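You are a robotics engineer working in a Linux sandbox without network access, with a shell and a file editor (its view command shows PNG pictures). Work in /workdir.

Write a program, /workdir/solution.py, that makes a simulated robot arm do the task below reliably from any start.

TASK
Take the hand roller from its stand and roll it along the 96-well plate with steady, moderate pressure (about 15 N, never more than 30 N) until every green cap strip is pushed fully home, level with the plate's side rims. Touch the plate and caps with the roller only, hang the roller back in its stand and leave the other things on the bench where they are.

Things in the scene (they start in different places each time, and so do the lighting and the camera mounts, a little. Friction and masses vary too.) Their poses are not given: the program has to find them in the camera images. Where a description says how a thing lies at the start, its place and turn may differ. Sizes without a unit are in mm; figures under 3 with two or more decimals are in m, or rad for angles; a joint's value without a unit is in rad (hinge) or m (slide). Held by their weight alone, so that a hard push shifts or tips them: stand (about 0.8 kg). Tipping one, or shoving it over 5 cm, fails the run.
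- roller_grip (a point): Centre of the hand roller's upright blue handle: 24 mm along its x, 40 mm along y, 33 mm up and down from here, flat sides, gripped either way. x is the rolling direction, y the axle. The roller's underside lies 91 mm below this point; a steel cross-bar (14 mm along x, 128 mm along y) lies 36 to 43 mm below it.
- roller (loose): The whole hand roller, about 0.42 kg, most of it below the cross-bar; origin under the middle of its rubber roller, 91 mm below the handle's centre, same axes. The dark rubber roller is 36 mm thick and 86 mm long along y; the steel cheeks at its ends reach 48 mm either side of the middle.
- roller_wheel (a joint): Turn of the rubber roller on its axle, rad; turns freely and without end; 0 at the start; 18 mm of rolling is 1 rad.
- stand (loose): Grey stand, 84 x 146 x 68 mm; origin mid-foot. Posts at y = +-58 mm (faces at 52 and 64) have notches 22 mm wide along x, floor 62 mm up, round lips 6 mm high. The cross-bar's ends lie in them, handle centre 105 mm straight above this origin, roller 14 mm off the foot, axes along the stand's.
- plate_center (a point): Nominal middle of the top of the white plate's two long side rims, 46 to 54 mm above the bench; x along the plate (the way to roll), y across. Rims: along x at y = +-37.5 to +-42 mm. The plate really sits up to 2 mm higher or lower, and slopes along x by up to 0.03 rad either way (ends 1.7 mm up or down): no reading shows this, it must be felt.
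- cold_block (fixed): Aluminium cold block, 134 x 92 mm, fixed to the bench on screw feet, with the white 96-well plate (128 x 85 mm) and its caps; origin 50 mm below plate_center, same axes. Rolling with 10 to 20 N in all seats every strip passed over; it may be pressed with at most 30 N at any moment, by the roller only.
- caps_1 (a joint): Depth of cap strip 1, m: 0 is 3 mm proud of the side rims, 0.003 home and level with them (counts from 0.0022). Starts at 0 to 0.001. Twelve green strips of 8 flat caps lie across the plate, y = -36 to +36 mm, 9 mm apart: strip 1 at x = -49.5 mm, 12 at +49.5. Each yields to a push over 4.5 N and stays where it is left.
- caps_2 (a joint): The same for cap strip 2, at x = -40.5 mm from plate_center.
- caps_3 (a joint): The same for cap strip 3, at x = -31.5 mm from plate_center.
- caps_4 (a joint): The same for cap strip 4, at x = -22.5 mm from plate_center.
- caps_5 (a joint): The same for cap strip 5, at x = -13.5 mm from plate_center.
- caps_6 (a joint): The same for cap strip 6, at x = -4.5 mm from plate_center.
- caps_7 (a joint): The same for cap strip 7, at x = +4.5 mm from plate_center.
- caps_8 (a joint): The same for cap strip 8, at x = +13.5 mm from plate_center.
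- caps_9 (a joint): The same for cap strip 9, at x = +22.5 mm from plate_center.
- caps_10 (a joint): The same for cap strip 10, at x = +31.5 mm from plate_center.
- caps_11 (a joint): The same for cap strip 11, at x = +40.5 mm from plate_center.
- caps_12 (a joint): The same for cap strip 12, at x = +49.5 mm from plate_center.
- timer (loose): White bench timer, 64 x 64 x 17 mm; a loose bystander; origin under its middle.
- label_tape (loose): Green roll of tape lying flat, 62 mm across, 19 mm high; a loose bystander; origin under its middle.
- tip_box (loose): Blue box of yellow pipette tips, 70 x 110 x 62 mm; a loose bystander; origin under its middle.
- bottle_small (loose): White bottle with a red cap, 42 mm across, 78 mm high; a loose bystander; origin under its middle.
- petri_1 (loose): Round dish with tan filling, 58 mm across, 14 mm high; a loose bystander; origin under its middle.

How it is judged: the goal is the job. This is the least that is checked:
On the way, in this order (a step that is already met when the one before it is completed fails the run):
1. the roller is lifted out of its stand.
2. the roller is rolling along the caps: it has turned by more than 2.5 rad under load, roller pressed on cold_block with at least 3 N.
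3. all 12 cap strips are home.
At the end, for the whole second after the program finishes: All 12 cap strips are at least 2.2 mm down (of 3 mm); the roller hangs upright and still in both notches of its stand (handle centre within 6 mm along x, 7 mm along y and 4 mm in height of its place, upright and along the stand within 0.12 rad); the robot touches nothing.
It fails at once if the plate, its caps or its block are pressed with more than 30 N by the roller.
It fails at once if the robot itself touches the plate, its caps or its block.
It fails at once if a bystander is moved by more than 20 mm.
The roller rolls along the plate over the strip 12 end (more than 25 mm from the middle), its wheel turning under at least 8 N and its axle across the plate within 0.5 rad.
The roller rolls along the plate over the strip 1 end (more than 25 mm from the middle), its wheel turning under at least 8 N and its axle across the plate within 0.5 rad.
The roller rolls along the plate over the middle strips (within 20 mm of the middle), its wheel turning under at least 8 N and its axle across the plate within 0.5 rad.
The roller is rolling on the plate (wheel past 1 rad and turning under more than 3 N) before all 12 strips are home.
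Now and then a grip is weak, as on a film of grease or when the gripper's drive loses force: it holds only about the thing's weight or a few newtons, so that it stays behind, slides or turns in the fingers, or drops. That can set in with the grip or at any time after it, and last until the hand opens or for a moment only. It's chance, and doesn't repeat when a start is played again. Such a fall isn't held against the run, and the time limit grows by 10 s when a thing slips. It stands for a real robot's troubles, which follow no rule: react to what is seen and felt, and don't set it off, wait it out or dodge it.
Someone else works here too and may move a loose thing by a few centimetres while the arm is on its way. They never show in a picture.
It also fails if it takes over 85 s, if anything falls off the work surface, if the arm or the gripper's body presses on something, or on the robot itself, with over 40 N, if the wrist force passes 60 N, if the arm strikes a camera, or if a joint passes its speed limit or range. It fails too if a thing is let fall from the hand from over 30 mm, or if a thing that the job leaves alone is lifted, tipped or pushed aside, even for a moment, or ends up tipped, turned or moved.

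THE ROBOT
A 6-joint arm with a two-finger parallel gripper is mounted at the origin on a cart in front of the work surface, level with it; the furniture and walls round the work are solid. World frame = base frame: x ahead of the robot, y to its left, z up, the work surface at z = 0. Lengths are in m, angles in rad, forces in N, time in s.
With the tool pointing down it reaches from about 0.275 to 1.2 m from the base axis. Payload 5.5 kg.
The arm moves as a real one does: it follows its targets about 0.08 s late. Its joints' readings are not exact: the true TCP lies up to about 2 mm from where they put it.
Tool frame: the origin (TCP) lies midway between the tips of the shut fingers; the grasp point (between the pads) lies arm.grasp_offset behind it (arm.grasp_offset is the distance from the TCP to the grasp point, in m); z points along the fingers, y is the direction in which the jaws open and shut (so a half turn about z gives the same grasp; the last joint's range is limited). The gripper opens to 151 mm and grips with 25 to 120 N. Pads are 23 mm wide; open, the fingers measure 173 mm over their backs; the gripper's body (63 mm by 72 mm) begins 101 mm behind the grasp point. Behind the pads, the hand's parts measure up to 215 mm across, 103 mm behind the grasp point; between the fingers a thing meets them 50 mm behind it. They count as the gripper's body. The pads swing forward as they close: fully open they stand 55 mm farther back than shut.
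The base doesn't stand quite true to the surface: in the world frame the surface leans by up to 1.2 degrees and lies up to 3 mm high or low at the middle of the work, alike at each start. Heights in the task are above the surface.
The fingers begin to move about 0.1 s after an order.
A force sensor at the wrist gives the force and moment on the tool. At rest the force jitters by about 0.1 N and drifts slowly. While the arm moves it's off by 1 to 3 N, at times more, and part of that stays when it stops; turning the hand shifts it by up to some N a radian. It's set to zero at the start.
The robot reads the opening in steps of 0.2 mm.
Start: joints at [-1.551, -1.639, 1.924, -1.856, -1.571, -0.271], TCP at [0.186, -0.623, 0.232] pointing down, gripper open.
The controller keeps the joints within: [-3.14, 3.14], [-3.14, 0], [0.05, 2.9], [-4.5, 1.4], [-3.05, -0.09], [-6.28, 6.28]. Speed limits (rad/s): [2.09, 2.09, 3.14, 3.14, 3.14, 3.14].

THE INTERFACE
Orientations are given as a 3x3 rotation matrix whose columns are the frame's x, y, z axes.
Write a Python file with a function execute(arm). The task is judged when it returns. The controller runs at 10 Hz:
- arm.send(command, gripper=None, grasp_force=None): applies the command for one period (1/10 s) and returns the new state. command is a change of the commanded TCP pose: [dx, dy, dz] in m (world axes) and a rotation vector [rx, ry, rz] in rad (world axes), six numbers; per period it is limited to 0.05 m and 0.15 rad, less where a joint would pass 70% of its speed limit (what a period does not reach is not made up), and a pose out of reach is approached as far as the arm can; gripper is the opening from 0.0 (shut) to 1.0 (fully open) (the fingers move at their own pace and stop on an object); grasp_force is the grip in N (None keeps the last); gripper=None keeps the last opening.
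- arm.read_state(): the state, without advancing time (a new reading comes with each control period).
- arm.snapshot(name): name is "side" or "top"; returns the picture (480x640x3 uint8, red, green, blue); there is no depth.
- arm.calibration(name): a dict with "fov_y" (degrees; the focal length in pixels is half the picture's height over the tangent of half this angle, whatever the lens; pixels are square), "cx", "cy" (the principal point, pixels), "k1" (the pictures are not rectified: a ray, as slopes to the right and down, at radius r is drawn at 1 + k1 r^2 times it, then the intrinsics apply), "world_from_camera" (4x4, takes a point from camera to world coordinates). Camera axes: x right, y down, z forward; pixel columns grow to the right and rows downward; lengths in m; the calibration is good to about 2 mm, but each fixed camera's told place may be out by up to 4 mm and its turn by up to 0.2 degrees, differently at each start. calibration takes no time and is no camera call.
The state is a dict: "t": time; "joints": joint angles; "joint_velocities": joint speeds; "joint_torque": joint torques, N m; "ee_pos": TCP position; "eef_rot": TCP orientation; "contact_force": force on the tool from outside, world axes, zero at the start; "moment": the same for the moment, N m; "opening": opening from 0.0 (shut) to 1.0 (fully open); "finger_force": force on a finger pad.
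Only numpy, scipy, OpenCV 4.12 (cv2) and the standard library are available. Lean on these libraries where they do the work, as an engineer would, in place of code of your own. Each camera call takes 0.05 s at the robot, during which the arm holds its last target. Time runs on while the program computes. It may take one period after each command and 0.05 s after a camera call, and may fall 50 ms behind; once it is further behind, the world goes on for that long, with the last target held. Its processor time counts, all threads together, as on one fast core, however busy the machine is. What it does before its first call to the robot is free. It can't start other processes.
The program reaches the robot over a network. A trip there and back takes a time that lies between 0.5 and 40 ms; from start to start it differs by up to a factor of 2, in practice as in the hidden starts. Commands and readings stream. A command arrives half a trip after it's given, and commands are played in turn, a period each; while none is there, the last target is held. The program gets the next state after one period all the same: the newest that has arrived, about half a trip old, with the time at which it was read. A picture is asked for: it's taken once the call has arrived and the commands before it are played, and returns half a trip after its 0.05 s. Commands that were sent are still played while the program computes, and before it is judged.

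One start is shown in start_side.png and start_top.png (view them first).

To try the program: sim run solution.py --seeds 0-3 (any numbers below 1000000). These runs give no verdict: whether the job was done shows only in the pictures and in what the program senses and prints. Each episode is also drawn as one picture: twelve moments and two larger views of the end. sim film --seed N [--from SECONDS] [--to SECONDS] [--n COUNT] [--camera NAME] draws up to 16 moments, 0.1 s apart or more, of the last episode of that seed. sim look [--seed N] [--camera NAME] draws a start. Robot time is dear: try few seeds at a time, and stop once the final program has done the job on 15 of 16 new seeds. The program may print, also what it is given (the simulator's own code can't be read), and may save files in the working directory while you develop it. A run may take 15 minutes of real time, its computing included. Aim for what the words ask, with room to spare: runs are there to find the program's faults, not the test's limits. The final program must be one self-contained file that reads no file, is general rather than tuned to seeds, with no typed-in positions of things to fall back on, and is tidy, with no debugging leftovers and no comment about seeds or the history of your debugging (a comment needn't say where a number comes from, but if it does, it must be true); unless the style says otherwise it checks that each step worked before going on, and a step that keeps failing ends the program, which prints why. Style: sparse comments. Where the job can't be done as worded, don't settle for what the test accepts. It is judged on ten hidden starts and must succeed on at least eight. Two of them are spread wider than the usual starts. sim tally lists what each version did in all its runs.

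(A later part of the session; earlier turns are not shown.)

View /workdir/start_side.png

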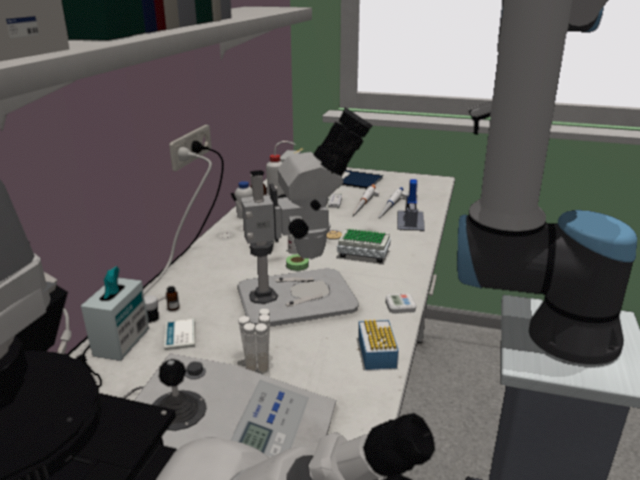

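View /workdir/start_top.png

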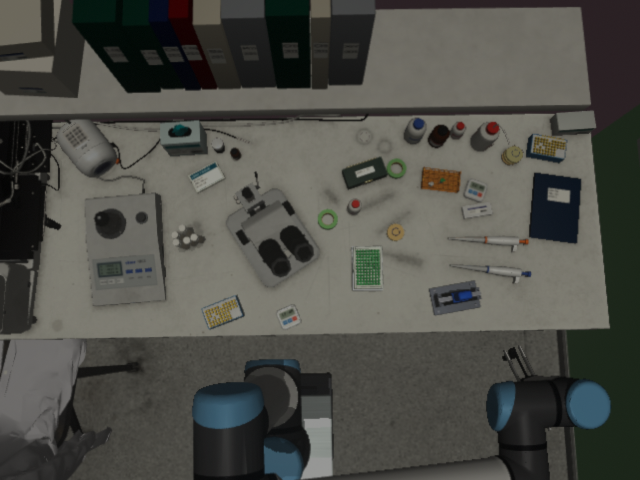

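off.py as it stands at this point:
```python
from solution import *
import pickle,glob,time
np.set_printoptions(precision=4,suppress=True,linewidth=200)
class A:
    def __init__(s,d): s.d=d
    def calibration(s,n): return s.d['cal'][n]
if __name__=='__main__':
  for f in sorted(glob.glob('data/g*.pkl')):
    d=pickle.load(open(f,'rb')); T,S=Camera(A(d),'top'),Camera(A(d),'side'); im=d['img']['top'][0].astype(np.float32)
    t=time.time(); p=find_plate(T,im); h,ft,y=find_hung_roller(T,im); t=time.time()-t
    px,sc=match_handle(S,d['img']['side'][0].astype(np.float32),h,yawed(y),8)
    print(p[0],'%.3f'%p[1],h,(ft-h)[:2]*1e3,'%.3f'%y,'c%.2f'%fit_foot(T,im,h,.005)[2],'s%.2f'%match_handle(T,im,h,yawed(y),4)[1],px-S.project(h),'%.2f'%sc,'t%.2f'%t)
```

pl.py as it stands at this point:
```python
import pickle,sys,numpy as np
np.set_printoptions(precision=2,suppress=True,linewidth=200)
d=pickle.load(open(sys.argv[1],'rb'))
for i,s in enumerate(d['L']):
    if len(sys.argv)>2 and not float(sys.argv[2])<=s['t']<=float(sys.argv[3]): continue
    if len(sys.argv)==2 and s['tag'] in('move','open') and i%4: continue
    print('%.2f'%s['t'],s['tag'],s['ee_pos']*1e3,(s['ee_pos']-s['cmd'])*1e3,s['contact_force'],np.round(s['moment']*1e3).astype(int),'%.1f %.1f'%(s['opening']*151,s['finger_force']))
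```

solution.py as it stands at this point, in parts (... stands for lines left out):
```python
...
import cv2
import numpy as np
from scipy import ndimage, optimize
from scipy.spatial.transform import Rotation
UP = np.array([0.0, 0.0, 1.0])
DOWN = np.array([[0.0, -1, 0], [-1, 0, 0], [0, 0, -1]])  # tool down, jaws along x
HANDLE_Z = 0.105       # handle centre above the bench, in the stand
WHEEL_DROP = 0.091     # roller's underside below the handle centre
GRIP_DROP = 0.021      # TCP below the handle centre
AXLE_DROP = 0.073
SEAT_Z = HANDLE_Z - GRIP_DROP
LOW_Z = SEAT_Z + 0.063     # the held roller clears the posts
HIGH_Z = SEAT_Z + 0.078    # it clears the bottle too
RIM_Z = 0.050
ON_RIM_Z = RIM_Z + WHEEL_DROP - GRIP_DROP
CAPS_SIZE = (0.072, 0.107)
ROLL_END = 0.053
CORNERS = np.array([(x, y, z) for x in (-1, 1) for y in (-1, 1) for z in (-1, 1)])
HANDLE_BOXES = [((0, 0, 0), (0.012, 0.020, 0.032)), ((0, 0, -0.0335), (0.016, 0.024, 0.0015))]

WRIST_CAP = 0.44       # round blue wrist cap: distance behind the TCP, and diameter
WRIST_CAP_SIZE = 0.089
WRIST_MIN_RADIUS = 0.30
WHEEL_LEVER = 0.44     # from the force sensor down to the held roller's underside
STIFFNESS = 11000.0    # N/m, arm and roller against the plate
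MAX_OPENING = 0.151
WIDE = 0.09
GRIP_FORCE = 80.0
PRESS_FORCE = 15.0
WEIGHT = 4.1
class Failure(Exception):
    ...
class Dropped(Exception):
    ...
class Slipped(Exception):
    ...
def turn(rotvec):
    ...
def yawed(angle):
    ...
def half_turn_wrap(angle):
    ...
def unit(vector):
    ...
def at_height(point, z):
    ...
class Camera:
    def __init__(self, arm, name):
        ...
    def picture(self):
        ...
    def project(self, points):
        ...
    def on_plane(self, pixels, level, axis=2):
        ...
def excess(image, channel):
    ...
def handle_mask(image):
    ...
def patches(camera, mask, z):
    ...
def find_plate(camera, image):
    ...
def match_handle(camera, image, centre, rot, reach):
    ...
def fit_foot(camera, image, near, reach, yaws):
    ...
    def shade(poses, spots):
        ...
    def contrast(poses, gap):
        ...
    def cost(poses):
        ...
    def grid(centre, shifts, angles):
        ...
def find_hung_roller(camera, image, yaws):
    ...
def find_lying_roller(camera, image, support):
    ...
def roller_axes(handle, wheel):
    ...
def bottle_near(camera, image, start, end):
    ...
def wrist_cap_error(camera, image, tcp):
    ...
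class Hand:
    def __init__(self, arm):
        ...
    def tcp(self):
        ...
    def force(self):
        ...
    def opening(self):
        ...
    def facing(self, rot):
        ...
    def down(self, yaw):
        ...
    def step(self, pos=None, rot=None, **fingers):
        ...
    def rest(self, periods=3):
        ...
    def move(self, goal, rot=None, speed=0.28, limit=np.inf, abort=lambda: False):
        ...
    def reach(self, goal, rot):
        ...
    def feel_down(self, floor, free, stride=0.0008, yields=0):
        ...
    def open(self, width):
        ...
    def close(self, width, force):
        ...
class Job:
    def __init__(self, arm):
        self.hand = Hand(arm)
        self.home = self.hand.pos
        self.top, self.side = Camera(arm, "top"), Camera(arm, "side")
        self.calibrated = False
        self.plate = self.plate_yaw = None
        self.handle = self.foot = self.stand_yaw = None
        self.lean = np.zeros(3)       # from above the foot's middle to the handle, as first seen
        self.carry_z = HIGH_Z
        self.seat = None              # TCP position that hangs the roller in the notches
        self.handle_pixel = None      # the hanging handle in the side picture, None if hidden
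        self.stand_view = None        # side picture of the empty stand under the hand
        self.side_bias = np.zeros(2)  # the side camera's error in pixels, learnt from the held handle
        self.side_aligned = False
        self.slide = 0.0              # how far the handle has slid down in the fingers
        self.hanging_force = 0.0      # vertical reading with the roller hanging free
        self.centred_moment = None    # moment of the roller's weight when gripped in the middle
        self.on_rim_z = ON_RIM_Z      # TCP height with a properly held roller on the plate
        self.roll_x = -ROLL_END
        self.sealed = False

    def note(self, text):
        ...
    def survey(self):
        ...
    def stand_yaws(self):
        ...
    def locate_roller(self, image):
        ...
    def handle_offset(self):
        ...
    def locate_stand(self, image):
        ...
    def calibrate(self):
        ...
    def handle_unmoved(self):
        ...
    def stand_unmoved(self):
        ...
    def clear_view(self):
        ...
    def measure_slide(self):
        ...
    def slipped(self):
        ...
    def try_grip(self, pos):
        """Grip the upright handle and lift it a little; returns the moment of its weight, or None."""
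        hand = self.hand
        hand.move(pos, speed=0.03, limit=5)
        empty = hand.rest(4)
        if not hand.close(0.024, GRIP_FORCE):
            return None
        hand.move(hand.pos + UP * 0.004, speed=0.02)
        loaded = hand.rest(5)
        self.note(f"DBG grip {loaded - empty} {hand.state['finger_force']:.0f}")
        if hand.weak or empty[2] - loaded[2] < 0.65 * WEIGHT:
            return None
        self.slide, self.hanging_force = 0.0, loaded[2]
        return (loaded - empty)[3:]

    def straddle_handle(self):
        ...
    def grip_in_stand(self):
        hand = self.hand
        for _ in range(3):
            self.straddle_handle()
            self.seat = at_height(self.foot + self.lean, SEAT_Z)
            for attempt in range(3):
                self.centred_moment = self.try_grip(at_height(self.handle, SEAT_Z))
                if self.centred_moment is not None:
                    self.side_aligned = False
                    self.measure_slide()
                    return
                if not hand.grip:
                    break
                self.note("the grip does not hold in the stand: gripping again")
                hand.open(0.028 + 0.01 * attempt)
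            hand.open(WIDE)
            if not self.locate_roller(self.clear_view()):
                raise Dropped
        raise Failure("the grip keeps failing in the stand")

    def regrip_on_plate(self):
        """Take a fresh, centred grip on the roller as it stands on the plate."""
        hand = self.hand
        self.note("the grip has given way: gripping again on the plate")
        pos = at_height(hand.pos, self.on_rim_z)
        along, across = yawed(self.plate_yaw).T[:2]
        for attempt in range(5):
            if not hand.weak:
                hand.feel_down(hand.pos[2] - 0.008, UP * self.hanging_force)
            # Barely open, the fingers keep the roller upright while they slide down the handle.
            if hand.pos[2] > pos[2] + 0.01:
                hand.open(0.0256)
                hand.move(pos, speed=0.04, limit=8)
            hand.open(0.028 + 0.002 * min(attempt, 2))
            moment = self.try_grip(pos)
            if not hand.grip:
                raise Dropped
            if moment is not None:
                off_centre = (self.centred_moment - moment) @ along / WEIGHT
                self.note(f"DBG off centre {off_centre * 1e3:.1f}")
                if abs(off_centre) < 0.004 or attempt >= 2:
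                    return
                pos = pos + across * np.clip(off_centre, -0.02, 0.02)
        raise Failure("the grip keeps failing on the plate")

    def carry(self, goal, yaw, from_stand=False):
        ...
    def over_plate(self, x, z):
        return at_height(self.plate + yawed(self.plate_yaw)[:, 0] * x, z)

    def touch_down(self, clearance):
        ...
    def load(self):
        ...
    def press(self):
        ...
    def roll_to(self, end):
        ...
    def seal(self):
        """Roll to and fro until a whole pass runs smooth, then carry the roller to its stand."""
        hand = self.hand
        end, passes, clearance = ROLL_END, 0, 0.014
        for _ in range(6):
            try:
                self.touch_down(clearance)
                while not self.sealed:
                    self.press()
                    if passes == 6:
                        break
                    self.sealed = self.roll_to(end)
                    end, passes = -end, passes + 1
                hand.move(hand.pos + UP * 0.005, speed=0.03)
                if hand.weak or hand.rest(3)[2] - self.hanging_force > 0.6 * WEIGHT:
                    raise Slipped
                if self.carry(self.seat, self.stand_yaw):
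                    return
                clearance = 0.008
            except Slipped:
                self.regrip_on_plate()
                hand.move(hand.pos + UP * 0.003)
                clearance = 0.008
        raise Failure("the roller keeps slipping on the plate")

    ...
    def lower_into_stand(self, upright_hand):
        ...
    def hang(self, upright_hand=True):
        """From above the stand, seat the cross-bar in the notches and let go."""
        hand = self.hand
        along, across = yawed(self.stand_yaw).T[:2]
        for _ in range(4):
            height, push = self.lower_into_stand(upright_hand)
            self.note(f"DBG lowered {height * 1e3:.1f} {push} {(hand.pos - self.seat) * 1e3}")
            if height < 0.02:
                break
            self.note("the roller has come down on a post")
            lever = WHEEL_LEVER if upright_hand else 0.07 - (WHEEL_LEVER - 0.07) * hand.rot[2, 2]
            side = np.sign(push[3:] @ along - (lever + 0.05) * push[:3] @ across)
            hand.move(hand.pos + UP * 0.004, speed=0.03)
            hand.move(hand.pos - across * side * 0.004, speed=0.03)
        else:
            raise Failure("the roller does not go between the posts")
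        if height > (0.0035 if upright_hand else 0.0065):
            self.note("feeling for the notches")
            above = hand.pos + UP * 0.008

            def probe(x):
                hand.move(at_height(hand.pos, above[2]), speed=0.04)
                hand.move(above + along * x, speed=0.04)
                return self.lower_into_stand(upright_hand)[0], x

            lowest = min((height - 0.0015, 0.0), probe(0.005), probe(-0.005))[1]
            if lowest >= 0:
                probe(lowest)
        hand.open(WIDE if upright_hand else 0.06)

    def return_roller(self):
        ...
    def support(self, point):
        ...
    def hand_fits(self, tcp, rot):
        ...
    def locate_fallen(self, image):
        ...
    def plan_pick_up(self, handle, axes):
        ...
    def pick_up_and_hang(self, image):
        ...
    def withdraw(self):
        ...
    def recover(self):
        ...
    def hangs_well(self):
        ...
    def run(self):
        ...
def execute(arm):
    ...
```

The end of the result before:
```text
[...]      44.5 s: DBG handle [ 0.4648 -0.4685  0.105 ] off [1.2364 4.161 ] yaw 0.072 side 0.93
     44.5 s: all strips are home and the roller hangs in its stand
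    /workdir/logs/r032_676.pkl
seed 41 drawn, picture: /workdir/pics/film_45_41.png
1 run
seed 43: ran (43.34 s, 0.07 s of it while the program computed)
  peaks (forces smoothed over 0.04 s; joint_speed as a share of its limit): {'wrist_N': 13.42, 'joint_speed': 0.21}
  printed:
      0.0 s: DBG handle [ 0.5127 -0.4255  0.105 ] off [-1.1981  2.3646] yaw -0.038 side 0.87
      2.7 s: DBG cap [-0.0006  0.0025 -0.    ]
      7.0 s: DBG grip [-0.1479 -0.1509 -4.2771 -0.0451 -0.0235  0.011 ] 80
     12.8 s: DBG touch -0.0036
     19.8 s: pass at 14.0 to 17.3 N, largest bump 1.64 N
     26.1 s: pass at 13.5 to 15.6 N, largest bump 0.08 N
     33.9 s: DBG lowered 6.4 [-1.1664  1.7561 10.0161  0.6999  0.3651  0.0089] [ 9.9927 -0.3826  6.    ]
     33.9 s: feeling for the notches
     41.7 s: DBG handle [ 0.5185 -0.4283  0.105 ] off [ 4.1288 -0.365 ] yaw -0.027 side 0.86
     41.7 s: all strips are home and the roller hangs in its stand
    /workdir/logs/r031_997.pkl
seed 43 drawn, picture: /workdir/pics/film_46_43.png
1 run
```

```bash
cd /workdir; cat > c8.py <<'E'
from off import *
import sys
T=[]
for f in sys.argv[1:]:
    L=[s for s in pickle.load(open(f,'rb'))['L'] if s['tag'].startswith('roll_to')][:260]
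    R=L[0]['eef_rot']@DOWN; F=np.array([s['contact_force'] for s in L])@R;M=np.array([s['moment'] for s in L])@R; z=np.array([s['ee_pos'][2] for s in L])
    im=np.full((400,1400,3),255,np.uint8); x=np.arange(len(L))*5+20
    for v,c in((M[:,1]*150,(0,0,255)),(M[:,0]*150,(0,160,0)),(F[:,2]*10,(255,0,0)),((z-z.mean())*3e4,(0,0,0)),(M[:,2]*500,(255,0,255))):
        cv2.polylines(im,[np.c_[x,220-v].astype(np.int32)],False,c)
    cv2.line(im,(0,220),(1400,220),(200,200,200)); T.append(im)
cv2.imwrite('t.png',np.vstack(T))
E
python3 c8.py logs/r034_979.pkl logs/r025_858.pkl logs/r031_997.pkl;  python3 pl.py logs/r034_979.pkl 12.5 17
```

View /workdir/t.png

```text
12.52 rest<try_grip [ 482.1  -274.63  120.  ] [0.01 0.   0.  ] [-0.3   0.06  0.08] [ -1 -85 -14] 27.9 0.5
12.62 rest<try_grip [ 482.1  -274.63  120.  ] [0.01 0.   0.  ] [-0.37 -0.05  0.12] [  3 -72 -14] 27.9 0.5
12.72 rest<try_grip [ 482.1  -274.63  120.01] [0.02 0.   0.01] [-0.37  0.02  0.24] [  6 -82 -17] 27.9 0.5
12.82 rest<try_grip [ 482.1  -274.62  120.  ] [0.01 0.   0.  ] [-0.46 -0.15  0.15] [  2 -72  -9] 27.9 0.5
12.92 close<try_grip [ 482.1  -274.63  120.01] [0.01 0.   0.01] [-0.42 -0.11  0.08] [ 14 -70  -8] 27.9 0.5
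13.02 close<try_grip [ 482.32 -274.86  120.34] [ 0.23 -0.23  0.34] [3.   1.04 3.94] [ 491 -794    7] 21.8 79.5
13.12 close<try_grip [ 482.37 -274.86  120.38] [ 0.29 -0.23  0.38] [-0.21  0.59  4.54] [ 266 -103  -11] 21.8 80.0
13.22 move<try_grip [ 482.34 -274.84  120.43] [ 0.26 -0.21 -0.2 ] [-0.25 -0.11  2.24] [  33 -132  -15] 21.8 79.8
13.32 move<try_grip [ 482.   -274.57  120.64] [-0.08  0.06 -1.36] [-0.38 -0.14 -3.93] [-80 -26  -1] 21.8 79.9
13.42 move<try_grip [ 481.81 -274.33  121.57] [-0.28  0.3  -1.8 ] [-0.49  0.13 -4.54] [-6  1 -1] 21.8 79.9
13.52 move<try_grip [ 481.83 -274.35  122.86] [-0.25  0.28 -1.14] [-0.13 -0.01 -4.18] [-34  -9   5] 21.8 79.9
13.62 rest<try_grip [ 481.88 -274.4   123.56] [-0.21  0.23 -0.44] [-0.21 -0.08 -4.1 ] [-36 -18  -4] 21.8 79.9
13.72 rest<try_grip [ 481.83 -274.35  123.63] [-0.25  0.28 -0.37] [-0.43  0.09 -4.31] [-20  -1  -5] 21.8 79.9
13.82 rest<try_grip [ 481.82 -274.34  123.6 ] [-0.27  0.29 -0.4 ] [-0.42  0.09 -4.27] [-7 -5 -6] 21.8 79.9
13.92 rest<try_grip [ 481.82 -274.34  123.6 ] [-0.27  0.29 -0.4 ] [-0.33  0.02 -4.42] [-25  -9  -9] 21.8 79.9
14.02 rest<try_grip [ 481.82 -274.33  123.6 ] [-0.27  0.3  -0.4 ] [-0.37 -0.06 -4.28] [-17 -10  -9] 21.8 79.9
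14.12 move<seal [ 481.78 -274.29  123.75] [-0.31  0.34 -1.75] [-0.37  0.3  -4.8 ] [-6  1 -5] 21.8 79.9
14.22 move<seal [ 481.78 -274.3   125.02] [-0.3   0.33 -1.98] [-0.58  0.07 -4.25] [-23  -7  -9] 21.8 79.9
14.39 move<touch_down [ 481.51 -274.44  126.66] [ 2.36  0.36 -0.34] [ 0.22 -0.13 -4.34] [ -16 -177  -15] 21.8 79.9
14.49 move<touch_down [ 478.39 -274.56  126.63] [ 6.8   0.67 -0.37] [ 1.25  0.57 -4.14] [  -6 -286   11] 21.8 79.9
14.59 move<touch_down [ 471.21 -275.    126.63] [ 9.94  0.84 -0.37] [ 0.61  0.37 -4.42] [ -13 -194    1] 21.8 79.9
14.69 move<touch_down [ 461.17 -275.57  126.62] [11.17  0.92 -0.38] [ 0.03  0.38 -4.73] [-12 -71  -3] 21.8 79.9
14.79 move<touch_down [ 450.17 -276.2   126.64] [10.5   0.89 -0.36] [-0.85  0.04 -4.26] [-20  29 -15] 21.8 79.9
14.89 move<touch_down [ 440.03 -276.76  126.61] [ 7.92  0.77 -0.39] [-1.57  0.02 -4.92] [-13 162 -12] 21.8 79.9
14.99 move<touch_down [ 432.63 -277.16  126.6 ] [ 3.45  0.54 -0.4 ] [-1.45  0.35 -4.48] [-19 264  -3] 21.8 79.9
15.09 rest<touch_down [ 429.38 -277.38  126.62] [ 0.2   0.32 -0.38] [-1.08  0.23 -4.53] [-36 162  -6] 21.8 79.9
15.19 rest<touch_down [ 428.91 -277.4   126.62] [-0.26  0.3  -0.38] [-0.09  0.18 -4.08] [-28  -2  12] 21.8 80.0
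15.29 rest<touch_down [ 428.92 -277.4   126.62] [-0.25  0.3  -0.38] [-0.08  0.2  -4.2 ] [-15  -9   2] 21.8 80.0
15.39 rest<touch_down [ 428.93 -277.39  126.61] [-0.24  0.31 -0.39] [-0.04  0.32 -4.25] [-40 -16  -6] 21.8 80.0
15.49 feel_down<touch_down [ 428.95 -277.41  126.53] [-0.22  0.29  0.33] [ 0.05  0.23 -4.05] [-30 -14   5] 21.8 80.0
15.59 feel_down<touch_down [ 428.95 -277.41  125.85] [-0.22  0.29  0.45] [-0.15  0.02 -3.97] [-22 -15   1] 21.8 80.0
15.69 feel_down<touch_down [ 428.94 -277.39  125.04] [-0.24  0.31  0.44] [-0.4  -0.08 -4.33] [-19  -5 -10] 21.8 80.0
15.79 feel_down<touch_down [ 428.94 -277.39  124.23] [-0.24  0.31  0.43] [-0.65  0.6  -0.9 ] [151  82   8] 21.8 80.3
15.89 feel_down<touch_down [ 429.12 -277.57  123.84] [-0.05  0.13  0.04] [-1.1   1.49  3.58] [677 395   8] 21.8 81.0
15.99 feel_down<touch_down [ 429.18 -277.63  123.85] [0.   0.07 0.05] [-1.18  1.72  3.39] [844 443  19] 21.8 80.9
16.09 press<seal [ 429.19 -277.64  123.82] [0.01 0.06 0.33] [-1.39  2.2   3.79] [929 451  18] 21.8 81.0
16.19 press<seal [ 429.21 -277.65  123.6 ] [0.03 0.05 0.39] [-1.31  2.13  3.7 ] [938 439  10] 21.8 81.0
16.29 press<seal [ 429.21 -277.65  123.32] [0.03 0.05 0.4 ] [-1.36  1.99  3.79] [929 449  15] 21.8 81.0
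16.39 press<seal [ 429.21 -277.65  123.03] [0.03 0.05 0.39] [-1.2   2.12  3.7 ] [924 444  17] 21.8 81.0
16.49 press<seal [ 429.21 -277.65  122.75] [0.03 0.05 0.4 ] [-1.39  2.08  3.8 ] [923 443  15] 21.8 81.0
16.59 press<seal [ 429.21 -277.66  122.46] [0.03 0.04 0.4 ] [-1.31  2.25  3.71] [909 439  31] 21.8 81.0
16.69 press<seal [ 429.21 -277.66  122.17] [0.03 0.04 0.4 ] [-1.19  2.14  3.8 ] [914 440  20] 21.8 81.0
16.79 press<seal [ 429.21 -277.66  121.88] [0.03 0.04 0.4 ] [-1.3   2.23  3.99] [904 444  18] 21.8 81.0
16.89 press<seal [ 429.22 -277.66  121.61] [0.04 0.04 0.4 ] [-1.32  2.6   4.83] [1055  448   36] 21.8 81.2
16.99 press<seal [ 429.34 -277.75  121.49] [ 0.16 -0.05  0.52] [-1.27  2.99  7.27] [1296  419   24] 21.8 81.5
```

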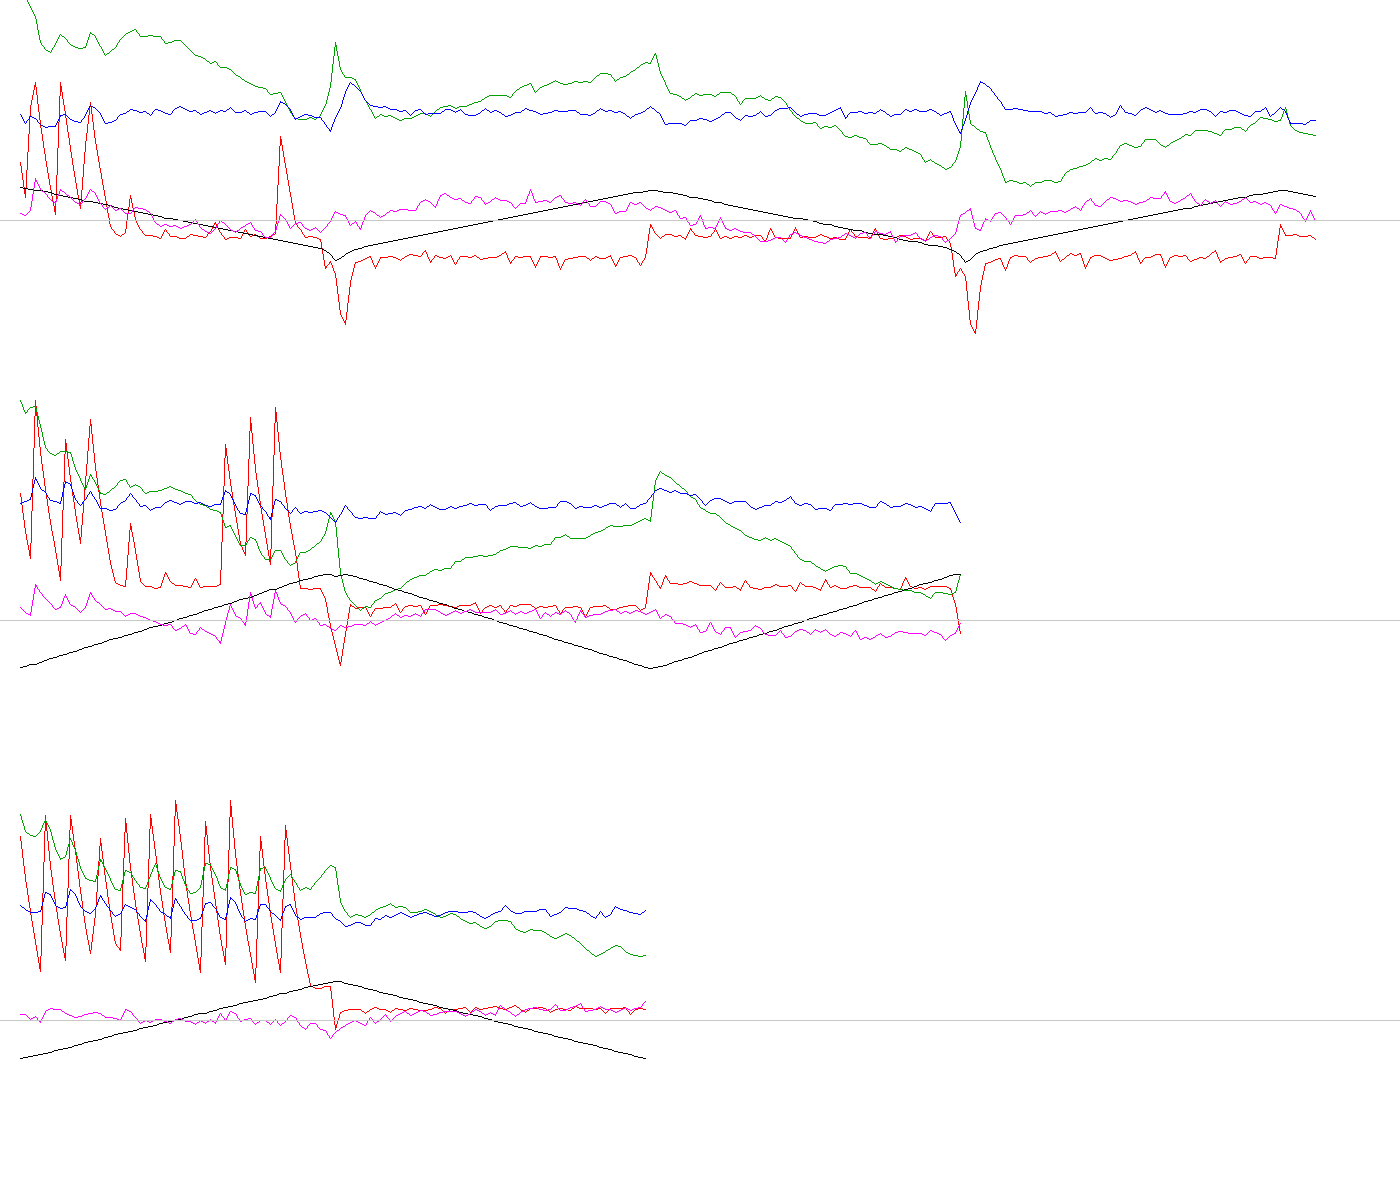

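```bash
cd /workdir; cat > edit9.py <<'E'
s=open('solution.py').read()
def rep(a,b):
    global s
    assert s.count(a)>=1,a
    s=s.replace(a,b)
rep("ROLL_END = 0.053","ROLL_END = 0.050")
rep("if passes == 6:","if passes == 5:")
rep('''                if abs(off_centre) < 0.004 or attempt >= 2:
                    return
''','''                if abs(off_centre) < 0.006 or attempt >= 2:
                    self.seat = self.seat - yawed(self.stand_yaw)[:, 1] * (off_centre - self.off_centre)
                    self.off_centre = off_centre
                    return
''')
rep("        self.hanging_force = 0.0 ","        self.off_centre = 0.0         # how far it sits to one side of them\n        self.hanging_force = 0.0 ")
rep("yawed(self.plate_yaw)[:, 0] * x, z)","yawed(self.plate_yaw) @ (x, -self.off_centre, 0), z)")
rep("self.side_aligned = False\n                    self.measure","self.off_centre, self.side_aligned = 0.0, False\n                    self.measure")
rep("empty = hand.rest(4)\n        if not hand.close(0.024","empty = hand.rest(6)\n        if not hand.close(0.024")
rep("loaded = hand.rest(5)","loaded = hand.rest(7)")
rep('''            side = np.sign(push[3:] @ along - (lever + 0.05) * push[:3] @ across)
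''','''            sideways = push[:3] @ across
            side = np.sign(-sideways if abs(sideways) > 0.6 * push[2] else push[3:] @ along - lever * sideways)
''')
open('sol_dbg.py','w').write(s)
open('solution.py','w').write(''.join(l for l in s.splitlines(True) if 'DBG' not in l))
E
python3 edit9.py; cat -n solution.py | sed -n '1,60p;215,800p'
```

```text
     1	"""Seat the cap strips of a 96-well plate with the hand roller, then hang the roller back."""
     2	import cv2
     3	import numpy as np
     4	from scipy import ndimage, optimize
     5	from scipy.spatial.transform import Rotation
     6	
     7	UP = np.array([0.0, 0.0, 1.0])
     8	DOWN = np.array([[0.0, -1, 0], [-1, 0, 0], [0, 0, -1]])  # tool down, jaws along x
     9	
    10	HANDLE_Z = 0.105       # handle centre above the bench, in the stand
    11	WHEEL_DROP = 0.091     # roller's underside below the handle centre
    12	GRIP_DROP = 0.021      # TCP below the handle centre
    13	AXLE_DROP = 0.073
    14	SEAT_Z = HANDLE_Z - GRIP_DROP
    15	LOW_Z = SEAT_Z + 0.063     # the held roller clears the posts
    16	HIGH_Z = SEAT_Z + 0.078    # it clears the bottle too
    17	RIM_Z = 0.050
    18	ON_RIM_Z = RIM_Z + WHEEL_DROP - GRIP_DROP
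    19	CAPS_SIZE = (0.072, 0.107)
    20	ROLL_END = 0.050
    21	CORNERS = np.array([(x, y, z) for x in (-1, 1) for y in (-1, 1) for z in (-1, 1)])
    22	HANDLE_BOXES = [((0, 0, 0), (0.012, 0.020, 0.032)), ((0, 0, -0.0335), (0.016, 0.024, 0.0015))]
    23	
    24	WRIST_CAP = 0.44       # round blue wrist cap: distance behind the TCP, and diameter
    25	WRIST_CAP_SIZE = 0.089
    26	WRIST_MIN_RADIUS = 0.30
    27	WHEEL_LEVER = 0.44     # from the force sensor down to the held roller's underside
    28	STIFFNESS = 11000.0    # N/m, arm and roller against the plate
    29	MAX_OPENING = 0.151
    30	WIDE = 0.09
    31	GRIP_FORCE = 80.0
    32	PRESS_FORCE = 15.0
    33	WEIGHT = 4.1
    34	
    35	
    36	class Failure(Exception):
    37	    """A step keeps failing."""
    38	
    39	
    40	class Dropped(Exception):
    41	    """The roller has left the hand, or is not in its stand."""
    42	
    43	
    44	class Slipped(Exception):
    45	    """The grip has given way while the roller stands on the plate."""
    46	
    47	
    48	def turn(rotvec):
    49	    return Rotation.from_rotvec(rotvec).as_matrix()
    50	
    51	
    52	def yawed(angle):
    53	    return turn(UP * angle)
    54	
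    55	
    56	def half_turn_wrap(angle):
    57	    return (angle + np.pi / 2) % np.pi - np.pi / 2
    58	
    59	
    60	def unit(vector):
   215	                    if score > 0.7:
   216	                        return camera.on_plane(pixel, handle[2]), wheel
   217	    return None
   218	
   219	
   220	def roller_axes(handle, wheel):
   221	    """Orientation of a lying roller whose axle is level, x pointing upward."""
   222	    z = unit(handle - wheel)
   223	    y = unit(np.cross(z, UP))
   224	    return np.column_stack([np.cross(y, z), y, z])
   225	
   226	
   227	def bottle_near(camera, image, start, end):
   228	    """Whether a red cap is seen close to the way from `start` to `end`."""
   229	    way = np.linspace(start, end, 20)[:, :2]
   230	    return any(np.linalg.norm(way - centre[:2], axis=1).min() < 0.10
   231	               for centre, _, _ in patches(camera, excess(image, 0) > 0.35 * image[..., 0] + 5, 0.078))
   232	
   233	
   234	def wrist_cap_error(camera, image, tcp):
   235	    """How far from its true place the camera sees the wrist cap, with the tool pointing down."""
   236	    cap = tcp + UP * WRIST_CAP
   237	    blue = (image[..., 2] - image[..., 0] > 0.25 * image[..., 2]) & (image[..., 2] > 40)
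   238	    for centre, size, _ in patches(camera, blue, cap[2]):
   239	        if np.linalg.norm(centre - cap) < 0.015 and np.abs(size / np.sqrt(0.75) - WRIST_CAP_SIZE).max() < 0.006:
   240	            return centre - cap
   241	    return None
   242	
   243	
   244	# ---------------------------------------------------------------- motion
   245	
   246	class Hand:
   247	    def __init__(self, arm):
   248	        self.arm = arm
   249	        self.state = arm.read_state()
   250	        self.pos, self.rot = self.tcp, np.array(self.state["eef_rot"])
   251	        self.grip = 0.0        # force ordered on the roller, 0 when it is not held
   252	        self.weak = False      # the pads have lost force since they closed
   253	
   254	    @property
   255	    def tcp(self):
   256	        return np.array(self.state["ee_pos"])
   257	
   258	    @property
   259	    def force(self):
   260	        return np.array(self.state["contact_force"])
   261	
   262	    @property
   263	    def opening(self):
   264	        return self.state["opening"] * MAX_OPENING
   265	
   266	    def facing(self, rot):
   267	        """Of `rot` and its half turn about the fingers, the one nearer to the present orientation."""
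   268	        return rot if rot[:, 1] @ self.rot[:, 1] >= 0 else rot * (-1, -1, 1)
   269	
   270	    def down(self, yaw):
   271	        return self.facing(yawed(yaw) @ DOWN)
   272	
   273	    def step(self, pos=None, rot=None, **fingers):
   274	        pos = self.pos if pos is None else pos
   275	        rot = self.rot if rot is None else rot
   276	        command = np.r_[pos - self.pos, Rotation.from_matrix(rot @ self.rot.T).as_rotvec()]
   277	        self.state = self.arm.send(command, **fingers)
   278	        self.pos, self.rot = pos, rot
   279	        if self.grip:
   280	            self.weak |= self.state["finger_force"] < 0.7 * self.grip
   281	            if self.opening < 0.015:
   282	                self.grip = 0.0
   283	                raise Dropped
   284	
   285	    def rest(self, periods=3):
   286	        """Hold still; returns the mean force and moment once settled."""
   287	        readings = []
   288	        for _ in range(periods):
   289	            self.step()
   290	            readings.append(np.r_[self.force, self.state["moment"]])
   291	        return np.mean(readings[periods // 2:], axis=0)
   292	
   293	    def move(self, goal, rot=None, speed=0.28, limit=np.inf, abort=lambda: False):
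   294	        """Straight move. Returns False if cut short by `abort` or a change of force over `limit`."""
   295	        start, start_rot, start_force = self.pos, self.rot, self.force
   296	        rot = start_rot if rot is None else rot
   297	        swing = Rotation.align_vectors(rot[:, 2], start_rot[:, 2])[0].as_rotvec()
   298	        twist = Rotation.from_matrix((turn(swing) @ start_rot).T @ rot).as_rotvec()
   299	        length = np.linalg.norm(goal - start)
   300	        seconds = max(1.5 * length / speed, np.sqrt(6 * length), 0.2,
   301	                      2.5 * np.linalg.norm(swing), 1.3 * np.linalg.norm(twist))
   302	        for u in np.linspace(0, 1, int(np.ceil(10 * seconds)) + 1)[1:]:
   303	            u = u * u * (3 - 2 * u)
   304	            self.step(start + u * (goal - start), turn(u * swing) @ start_rot @ turn(u * twist))
   305	            if np.linalg.norm(self.force - start_force) > limit:
   306	                self.step(self.tcp + 0.002 * unit(start - goal))
   307	                return False
   308	            if abort():
   309	                return False
   310	        return True
   311	
   312	    def reach(self, goal, rot):
   313	        """A long move, making up whatever the joints' speed limits held back."""
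   314	        for _ in range(3):
   315	            self.move(goal, rot)
   316	            self.rest(3)
   317	            actual = np.array(self.state["eef_rot"])
   318	            if np.linalg.norm(self.tcp - goal) < 0.002 and np.abs(actual - rot).max() < 0.01:
   319	                return
   320	            self.pos, self.rot = self.tcp, actual
   321	        raise Failure("a pose is out of the arm's reach")
   322	
   323	    def feel_down(self, floor, free, stride=0.0008, yields=0):
   324	        """Lower until something carries the roller; returns whether it did above `floor`.
   325	
   326	        `free` is the force reading without contact. The hand gives way to a sideways push up to `yields` times.
   327	        """
   328	        free = np.array(free[:3])
   329	        while self.pos[2] > floor:
   330	            push = self.force - free
   331	            if yields and np.hypot(*push[:2]) > max(1.3, 0.6 * push[2]):
   332	                yields -= 1
   333	                self.step(self.pos + 0.0015 * unit(at_height(push, 0.0)))
   334	                self.rest(2)
   335	                if self.force[2] - free[2] < 1.0:
   336	                    free[:2] = self.force[:2]
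   337	            elif push[2] < 2.0:
   338	                self.step(self.pos - UP * stride)
   339	            else:
   340	                self.step(self.pos + UP * (stride / 2 if push[2] > 6.0 else 0.0))
   341	                self.step()
   342	                # The force reading can drift, but the arm only stops sagging on real contact.
   343	                if self.tcp[2] > self.pos[2] - 0.0002:
   344	                    return True
   345	                free[2] = self.force[2]
   346	        return False
   347	
   348	    def open(self, width):
   349	        self.grip = 0.0
   350	        self.step(gripper=width / MAX_OPENING)
   351	        for _ in range(15):
   352	            if abs(self.opening - width) < 0.001:
   353	                break
   354	            self.step()
   355	
   356	    def close(self, width, force):
   357	        """Shut the fingers; returns whether they stopped on something `width` thick."""
   358	        self.step(gripper=0.0, grasp_force=force)
   359	        self.step()
   360	        for _ in range(15):
   361	            before = self.opening
   362	            self.step()
   363	            if abs(self.opening - before) < 0.0005:
   364	                break
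   365	        self.weak = False
   366	        self.grip = force if 0.75 < self.opening / width < 1.1 else 0.0
   367	        return bool(self.grip)
   368	
   369	
   370	# ---------------------------------------------------------------- the job
   371	
   372	class Job:
   373	    def __init__(self, arm):
   374	        self.hand = Hand(arm)
   375	        self.home = self.hand.pos
   376	        self.top, self.side = Camera(arm, "top"), Camera(arm, "side")
   377	        self.calibrated = False
   378	        self.plate = self.plate_yaw = None
   379	        self.handle = self.foot = self.stand_yaw = None
   380	        self.lean = np.zeros(3)       # from above the foot's middle to the handle, as first seen
   381	        self.carry_z = HIGH_Z
   382	        self.seat = None              # TCP position that hangs the roller in the notches
   383	        self.handle_pixel = None      # the hanging handle in the side picture, None if hidden
   384	        self.stand_view = None        # side picture of the empty stand under the hand
   385	        self.side_bias = np.zeros(2)  # the side camera's error in pixels, learnt from the held handle
   386	        self.side_aligned = False
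   387	        self.slide = 0.0              # how far the handle has slid down in the fingers
   388	        self.off_centre = 0.0         # how far it sits to one side of them
   389	        self.hanging_force = 0.0      # vertical reading with the roller hanging free
   390	        self.centred_moment = None    # moment of the roller's weight when gripped in the middle
   391	        self.on_rim_z = ON_RIM_Z      # TCP height with a properly held roller on the plate
   392	        self.roll_x = -ROLL_END
   393	        self.sealed = False
   394	
   395	    def note(self, text):
   396	        print(f"{self.hand.state['t']:5.1f} s: {text}")
   397	
   398	    # ---- looking
   399	
   400	    def survey(self):
   401	        image = self.top.picture()
   402	        plate = find_plate(self.top, image)
   403	        if plate is None:
   404	            raise Failure("the plate is not to be seen")
   405	        self.plate, self.plate_yaw = plate
   406	        if not self.locate_roller(image):
   407	            raise Failure("the roller is not to be seen in its stand")
   408	        self.lean = at_height(self.handle - self.foot, 0.0)
   409	
   410	    def stand_yaws(self):
   411	        if self.stand_yaw is None:
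   412	            return np.arange(-np.pi / 2, np.pi / 2, 0.08)
   413	        return self.stand_yaw + np.linspace(-0.64, 0.64, 17)
   414	
   415	    def locate_roller(self, image):
   416	        found = find_hung_roller(self.top, image, self.stand_yaws())
   417	        if found is None or self.foot is not None and np.linalg.norm(found[1] - self.foot) > 0.09:
   418	            return False
   419	        self.handle, self.foot, self.stand_yaw = found
   420	        self.carry_z = HIGH_Z if bottle_near(self.top, image, self.foot, self.plate) else LOW_Z
   421	        pixel, score = match_handle(self.side, self.side.picture(), self.handle, yawed(self.stand_yaw), 9)
   422	        self.handle_pixel = pixel if score > 0.75 else None
   423	        return True
   424	
   425	    def handle_offset(self):
   426	        return (self.handle - self.foot - self.lean)[:2] @ yawed(self.stand_yaw)[:2, :2]
   427	
   428	    def locate_stand(self, image):
   429	        """Find the empty stand; the seat follows it if it has moved."""
   430	        foot, yaw, contrast = fit_foot(self.top, image, self.foot, 0.06, self.stand_yaws())
   431	        if contrast < 0.25:
   432	            raise Failure("the stand is not to be seen")
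   433	        if np.linalg.norm(foot - self.foot) > 0.002 or abs(yaw - self.stand_yaw) > 0.03:
   434	            self.note("the stand has moved")
   435	            self.seat = foot + yawed(half_turn_wrap(yaw - self.stand_yaw)) @ (self.seat - self.foot)
   436	            self.foot, self.stand_yaw = foot, yaw
   437	
   438	    def calibrate(self):
   439	        """Correct the top camera's place, and all it has located, from where it sees the wrist."""
   440	        error = wrist_cap_error(self.top, self.top.picture(), self.hand.tcp)
   441	        if error is not None:
   442	            self.calibrated = True
   443	            for point in (self.top.pos, self.plate, self.handle, self.foot):
   444	                point -= error
   445	
   446	    def handle_unmoved(self):
   447	        if self.handle_pixel is None:
   448	            return False
   449	        pixel, score = match_handle(self.side, self.side.picture(), self.handle, yawed(self.stand_yaw), 9)
   450	        return score > 0.6 and np.linalg.norm(pixel - self.handle_pixel) < 1.1
   451	
   452	    def stand_unmoved(self):
   453	        region = np.zeros(self.stand_view.shape[:2], np.uint8)
   454	        for centre, yaw, half, wanted in ((self.foot + UP * 0.02, self.stand_yaw, (0.042, 0.073, 0.02), 1),
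   455	                                          (self.plate, self.plate_yaw, (0.06, 0.042, 0.009), 0)):
   456	            outline = self.side.project((CORNERS * half) @ yawed(yaw).T + centre) + self.side_bias
   457	            cv2.fillConvexPoly(region, cv2.convexHull(np.round(outline).astype(np.int32)), wanted)
   458	        before, now = (np.log(view.mean(2)[region > 0] + 20) for view in (self.stand_view, self.side.picture()))
   459	        return np.mean(np.abs(now - before) > 0.15) < 0.025
   460	
   461	    def clear_view(self):
< truncated lines 308-377 >
...ange(3):
   532	                self.centred_moment = self.try_grip(at_height(self.handle, SEAT_Z))
   533	                if self.centred_moment is not None:
   534	                    self.off_centre, self.side_aligned = 0.0, False
   535	                    self.measure_slide()
   536	                    return
   537	                if not hand.grip:
   538	                    break
   539	                self.note("the grip does not hold in the stand: gripping again")
   540	                hand.open(0.028 + 0.01 * attempt)
   541	            hand.open(WIDE)
   542	            if not self.locate_roller(self.clear_view()):
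   543	                raise Dropped
   544	        raise Failure("the grip keeps failing in the stand")
   545	
   546	    def regrip_on_plate(self):
   547	        """Take a fresh, centred grip on the roller as it stands on the plate."""
   548	        hand = self.hand
   549	        self.note("the grip has given way: gripping again on the plate")
   550	        pos = at_height(hand.pos, self.on_rim_z)
   551	        along, across = yawed(self.plate_yaw).T[:2]
   552	        for attempt in range(5):
   553	            if not hand.weak:
   554	                hand.feel_down(hand.pos[2] - 0.008, UP * self.hanging_force)
   555	            # Barely open, the fingers keep the roller upright while they slide down the handle.
   556	            if hand.pos[2] > pos[2] + 0.01:
   557	                hand.open(0.0256)
   558	                hand.move(pos, speed=0.04, limit=8)
   559	            hand.open(0.028 + 0.002 * min(attempt, 2))
   560	            moment = self.try_grip(pos)
   561	            if not hand.grip:
   562	                raise Dropped
   563	            if moment is not None:
   564	                off_centre = (self.centred_moment - moment) @ along / WEIGHT
   565	                if abs(off_centre) < 0.006 or attempt >= 2:
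   566	                    self.seat = self.seat - yawed(self.stand_yaw)[:, 1] * (off_centre - self.off_centre)
   567	                    self.off_centre = off_centre
   568	                    return
   569	                pos = pos + across * np.clip(off_centre, -0.02, 0.02)
   570	        raise Failure("the grip keeps failing on the plate")
   571	
   572	    def carry(self, goal, yaw, from_stand=False):
   573	        """Lift and cross over. Returns False, still above the starting place, if the grip gives way there."""
   574	        hand = self.hand
   575	        start, rot = at_height(hand.pos, self.carry_z + self.slide), hand.rot
   576	        if hand.move(start, speed=0.15, abort=lambda: hand.weak):
   577	            hand.rest(2)
   578	            if from_stand:
   579	                self.stand_view = self.side.picture()
   580	            self.measure_slide()
   581	        if self.slipped():
   582	            return False
   583	        if hand.move(at_height(goal, start[2]), hand.down(yaw),
   584	                     abort=lambda: hand.weak and np.linalg.norm(hand.pos - start) < 0.04):
   585	            hand.rest(2)
   586	            return True
   587	        hand.move(start, rot)
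   588	        return False
   589	
   590	    # ---- rolling
   591	
   592	    def over_plate(self, x, z):
   593	        return at_height(self.plate + yawed(self.plate_yaw) @ (x, -self.off_centre, 0), z)
   594	
   595	    def touch_down(self, clearance):
   596	        """Set the roller on the plate, feeling for it over the last `clearance`."""
   597	        hand = self.hand
   598	        self.measure_slide()
   599	        if not self.slipped():
   600	            height = min(self.on_rim_z + self.slide + clearance, hand.pos[2])
   601	            hand.move(self.over_plate(self.roll_x, height), speed=0.12, abort=lambda: hand.weak)
   602	        reading = hand.rest(4)[2]
   603	        if not self.slipped():
   604	            self.hanging_force = reading
   605	        if not hand.feel_down(ON_RIM_Z - 0.016, UP * self.hanging_force):
   606	            raise Failure("the plate was not felt under the roller")
   607	        if self.slipped() or hand.pos[2] > ON_RIM_Z + 0.015:
   608	            raise Slipped
   609	        self.on_rim_z = hand.tcp[2] - self.slide
   610	
   611	    def load(self):
   612	        if self.hand.weak:
   613	            raise Slipped
   614	        return self.hand.force[2] - self.hanging_force
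   615	
   616	    def press(self):
   617	        hand = self.hand
   618	        floor = hand.pos[2] - 0.007
   619	        while (error := PRESS_FORCE - self.load()) > 1.5:
   620	            if hand.pos[2] < floor:
   621	                raise Slipped
   622	            hand.step(hand.pos - UP * min(0.45 * error / STIFFNESS, 0.0005))
   623	
   624	    def roll_to(self, end):
   625	        """Roll under constant load. Returns True if the pass was a whole one and met no proud strip."""
   626	        hand = self.hand
   627	        along = yawed(self.plate_yaw)[:, 0]
   628	        length = abs(end - self.roll_x)
   629	        climb, loads, drags = 0.0, [], []
   630	        for self.roll_x in np.linspace(self.roll_x, end, int(length / 0.0017) + 2)[1:]:
   631	            loads.append(self.load())
   632	            drags.append(np.cross(hand.state["moment"], UP) @ along / WHEEL_LEVER)
   633	            if len(loads) >= 4 and max(loads[-4:]) < PRESS_FORCE - 3.5:
   634	                raise Slipped
   635	            if abs(loads[-1] - PRESS_FORCE) < 2:
   636	                self.on_rim_z = hand.tcp[2] - self.slide
   637	            error = (loads[-1] - PRESS_FORCE) / STIFFNESS
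   638	            climb = np.clip(climb + 0.03 * error, -1e-4, 1e-4)
   639	            hand.step(self.over_plate(self.roll_x, hand.pos[2] + climb + np.clip(0.3 * error, -0.0003, 0.001)))
   640	        if length < 1.9 * ROLL_END:
   641	            return False
   642	        bump = np.abs(drags - ndimage.median_filter(drags, 11, mode="mirror"))[3:].max()
   643	        self.note(f"pass at {min(loads):.1f} to {max(loads):.1f} N, largest bump {bump:.2f} N")
   644	        return bump < 0.45 and min(loads) > 10
   645	
   646	    def seal(self):
   647	        """Roll to and fro until a whole pass runs smooth, then carry the roller to its stand."""
   648	        hand = self.hand
   649	        end, passes, clearance = ROLL_END, 0, 0.014
   650	        for _ in range(6):
   651	            try:
   652	                self.touch_down(clearance)
   653	                while not self.sealed:
   654	                    self.press()
   655	                    if passes == 5:
   656	                        break
   657	                    self.sealed = self.roll_to(end)
   658	                    end, passes = -end, passes + 1
   659	                hand.move(hand.pos + UP * 0.005, speed=0.03)
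   660	                if hand.weak or hand.rest(3)[2] - self.hanging_force > 0.6 * WEIGHT:
   661	                    raise Slipped
   662	                if self.carry(self.seat, self.stand_yaw):
   663	                    return
   664	                clearance = 0.008
   665	            except Slipped:
   666	                self.regrip_on_plate()
   667	                hand.move(hand.pos + UP * 0.003)
   668	                clearance = 0.008
   669	        raise Failure("the roller keeps slipping on the plate")
   670	
   671	    # ---- hanging up
   672	
   673	    def lower_into_stand(self, upright_hand):
   674	        """Lower the roller; returns how far above the seat it stops, and the change of force and moment."""
   675	        hand = self.hand
   676	        level = self.seat[2] + self.slide
   677	        if hand.pos[2] > level + 0.058 and not hand.weak:
   678	            hand.move(at_height(hand.pos, level + 0.056), speed=0.12)
   679	        free = hand.rest(3)
   680	        if hand.weak and free[2] - self.hanging_force > 2:
   681	            return 0.0, None
   682	        if not (hand.feel_down(level + 0.009, free, 0.0014, yields=6)
   683	                or hand.feel_down(level - 0.012, free, yields=4)):
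   684	            raise Failure("the stand was not felt under the roller")
   685	        if upright_hand and hand.pos[2] > level + 0.0035 and not self.measure_slide() and hand.weak:
   686	            return 0.0, None
   687	        return hand.tcp[2] - self.seat[2] - self.slide, hand.rest(2) - free
   688	
   689	    def hang(self, upright_hand=True):
   690	        """From above the stand, seat the cross-bar in the notches and let go."""
   691	        hand = self.hand
   692	        along, across = yawed(self.stand_yaw).T[:2]
   693	        for _ in range(4):
   694	            height, push = self.lower_into_stand(upright_hand)
   695	            if height < 0.02:
   696	                break
   697	            self.note("the roller has come down on a post")
   698	            lever = WHEEL_LEVER if upright_hand else 0.07 - (WHEEL_LEVER - 0.07) * hand.rot[2, 2]
   699	            sideways = push[:3] @ across
   700	            side = np.sign(-sideways if abs(sideways) > 0.6 * push[2] else push[3:] @ along - lever * sideways)
   701	            hand.move(hand.pos + UP * 0.004, speed=0.03)
   702	            hand.move(hand.pos - across * side * 0.004, speed=0.03)
   703	        else:
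   704	            raise Failure("the roller does not go between the posts")
   705	        if height > (0.0035 if upright_hand else 0.0065):
   706	            self.note("feeling for the notches")
   707	            above = hand.pos + UP * 0.008
   708	
   709	            def probe(x):
   710	                hand.move(at_height(hand.pos, above[2]), speed=0.04)
   711	                hand.move(above + along * x, speed=0.04)
   712	                return self.lower_into_stand(upright_hand)[0], x
   713	
   714	            lowest = min((height - 0.0015, 0.0), probe(0.005), probe(-0.005))[1]
   715	            if lowest >= 0:
   716	                probe(lowest)
   717	        hand.open(WIDE if upright_hand else 0.06)
   718	
   719	    def return_roller(self):
   720	        if not self.hand.weak and not self.stand_unmoved():
   721	            self.locate_stand(self.clear_view())
   722	            self.hand.move(at_height(self.seat, HIGH_Z), self.hand.down(self.stand_yaw))
   723	            self.hand.rest(2)
   724	        self.measure_slide()
   725	        self.hang()
   726	
   727	    # ---- after a fall
   728	
   729	    def support(self, point):
   730	        x, y, _ = np.abs((point - self.plate) @ yawed(self.plate_yaw))
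   731	        return RIM_Z + 0.002 if x < 0.066 and y < 0.046 else 0.0
   732	
   733	    def hand_fits(self, tcp, rot):
   734	        """Whether the half-open hand at this pose keeps clear of the plate and the stand."""
   735	        sections = [(0.003, 0.012, 0.038), (0.02, 0.012, 0.038), (0.04, 0.014, 0.052),
   736	                    (0.06, 0.02, 0.062), (0.09, 0.02, 0.056), (0.12, 0.035, 0.04)]
   737	        points = np.array([(i * half_x, j * half_y, -back) for back, half_x, half_y in sections
   738	                           for i in (-1, 0, 1) for j in np.linspace(-1, 1, 7)]) @ rot.T + tcp
   739	        solids = [(self.plate, self.plate_yaw, (0.071, 0.050), RIM_Z + 0.011),
   740	                  (self.foot, self.stand_yaw, (0.044, 0.075), 0.009)]
   741	        solids += [(self.foot + yawed(self.stand_yaw)[:, 1] * y, self.stand_yaw, (0.021, 0.009), 0.072)
   742	                   for y in (-0.058, 0.058)]
   743	        for centre, yaw, half, top in solids:
   744	            inside = (np.abs((points - centre) @ yawed(yaw))[:, :2] < half).all(1)
   745	            if (inside & (points[:, 2] < top)).any():
   746	                return False
   747	        return points[:, 2].min() > 0.004
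   748	
   749	    def locate_fallen(self, image):
   750	        found = find_lying_roller(self.top, image, self.support)
   751	        if found is None:
   752	            raise Failure("the roller has fallen and is not to be seen lying flat")
   753	        handle, wheel = found
   754	        pixel, score = match_handle(self.side, self.side.picture(), handle, roller_axes(handle, wheel), 18)
   755	        ray = self.top.on_plane(self.top.project(handle), np.arange(0.012, 0.1, 0.001)[:, None])
   756	        misses = np.linalg.norm(self.side.project(ray) + self.side_bias - pixel, axis=1)
   757	        seen = ray[np.argmin(misses)]
   758	        if score > 0.8 and misses.min() < 3 and abs(seen[2] - handle[2]) > 0.008:
   759	            handle = seen
   760	        if abs(np.linalg.norm(handle - wheel) - AXLE_DROP) > 0.006:
   761	            raise Failure("the roller has fallen and lies too crookedly to be picked up")
   762	        return handle, roller_axes(handle, wheel)
   763	
   764	    def plan_pick_up(self, handle, axes):
   765	        """TCP and tool orientation, in the roller's frame, of a slanting grip across the handle's width."""
   766	        for depth in (-0.002, 0.002, 0.006):
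   767	            for along in (0.005, 0.016):
   768	                for slant in np.radians((55, 45, 65, 75)):
   769	                    back = np.array([np.sin(slant), 0, np.cos(slant)])
   770	                    grasp = np.column_stack([np.cross((0, 1, 0), -back), (0, 1, 0), -back])
   771	                    tcp = np.array([depth, 0, along])
   772	                    # Past the plate the bench carries tall equipment: the wrist must not lean out there.
   773	                    wrist = handle + axes @ back * WRIST_CAP
   774	                    clear = wrist[1] < self.plate[1] + 0.04 and np.hypot(*wrist[:2]) > WRIST_MIN_RADIUS
   775	                    if clear and (axes @ back)[2] > 0.6 and self.hand_fits(handle + axes @ tcp, axes @ grasp):
   776	                        return tcp, axes.T @ self.hand.facing(axes @ grasp)
   777	        raise Failure("the roller has fallen where the hand cannot get at it")
   778	
   779	    def pick_up_and_hang(self, image):
   780	        """Pick up the lying roller with a slanting hand, right it and hang it in the stand."""
   781	        hand = self.hand
   782	        self.locate_stand(image)
   783	        handle, axes = self.locate_fallen(image)
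   784	        tcp, grasp = self.plan_pick_up(handle, axes)
   785	        goal, rot = handle + axes @ tcp, axes @ grasp
   786	        hand.step(gripper=0.058 / MAX_OPENING)
   787	        hand.reach(at_height(goal - rot[:, 2] * 0.05, 0.2), rot)
   788	        hand.move(goal - rot[:, 2] * 0.05)
   789	        hand.rest(2)
   790	        if not hand.move(goal, speed=0.04, limit=5):
   791	            raise Dropped
   792	        empty = hand.rest(3)[2]
   793	        if not hand.close(0.04, 120.0):
   794	            raise Dropped
   795	        hand.move(hand.pos + UP * 0.015, speed=0.03)
   796	        if empty - hand.rest(4)[2] < 0.65 * WEIGHT or hand.weak:
   797	            hand.move(goal, speed=0.015, limit=6)
   798	            raise Dropped
   799	        hand.move(at_height(hand.pos, 0.21), speed=0.2)
   800
```

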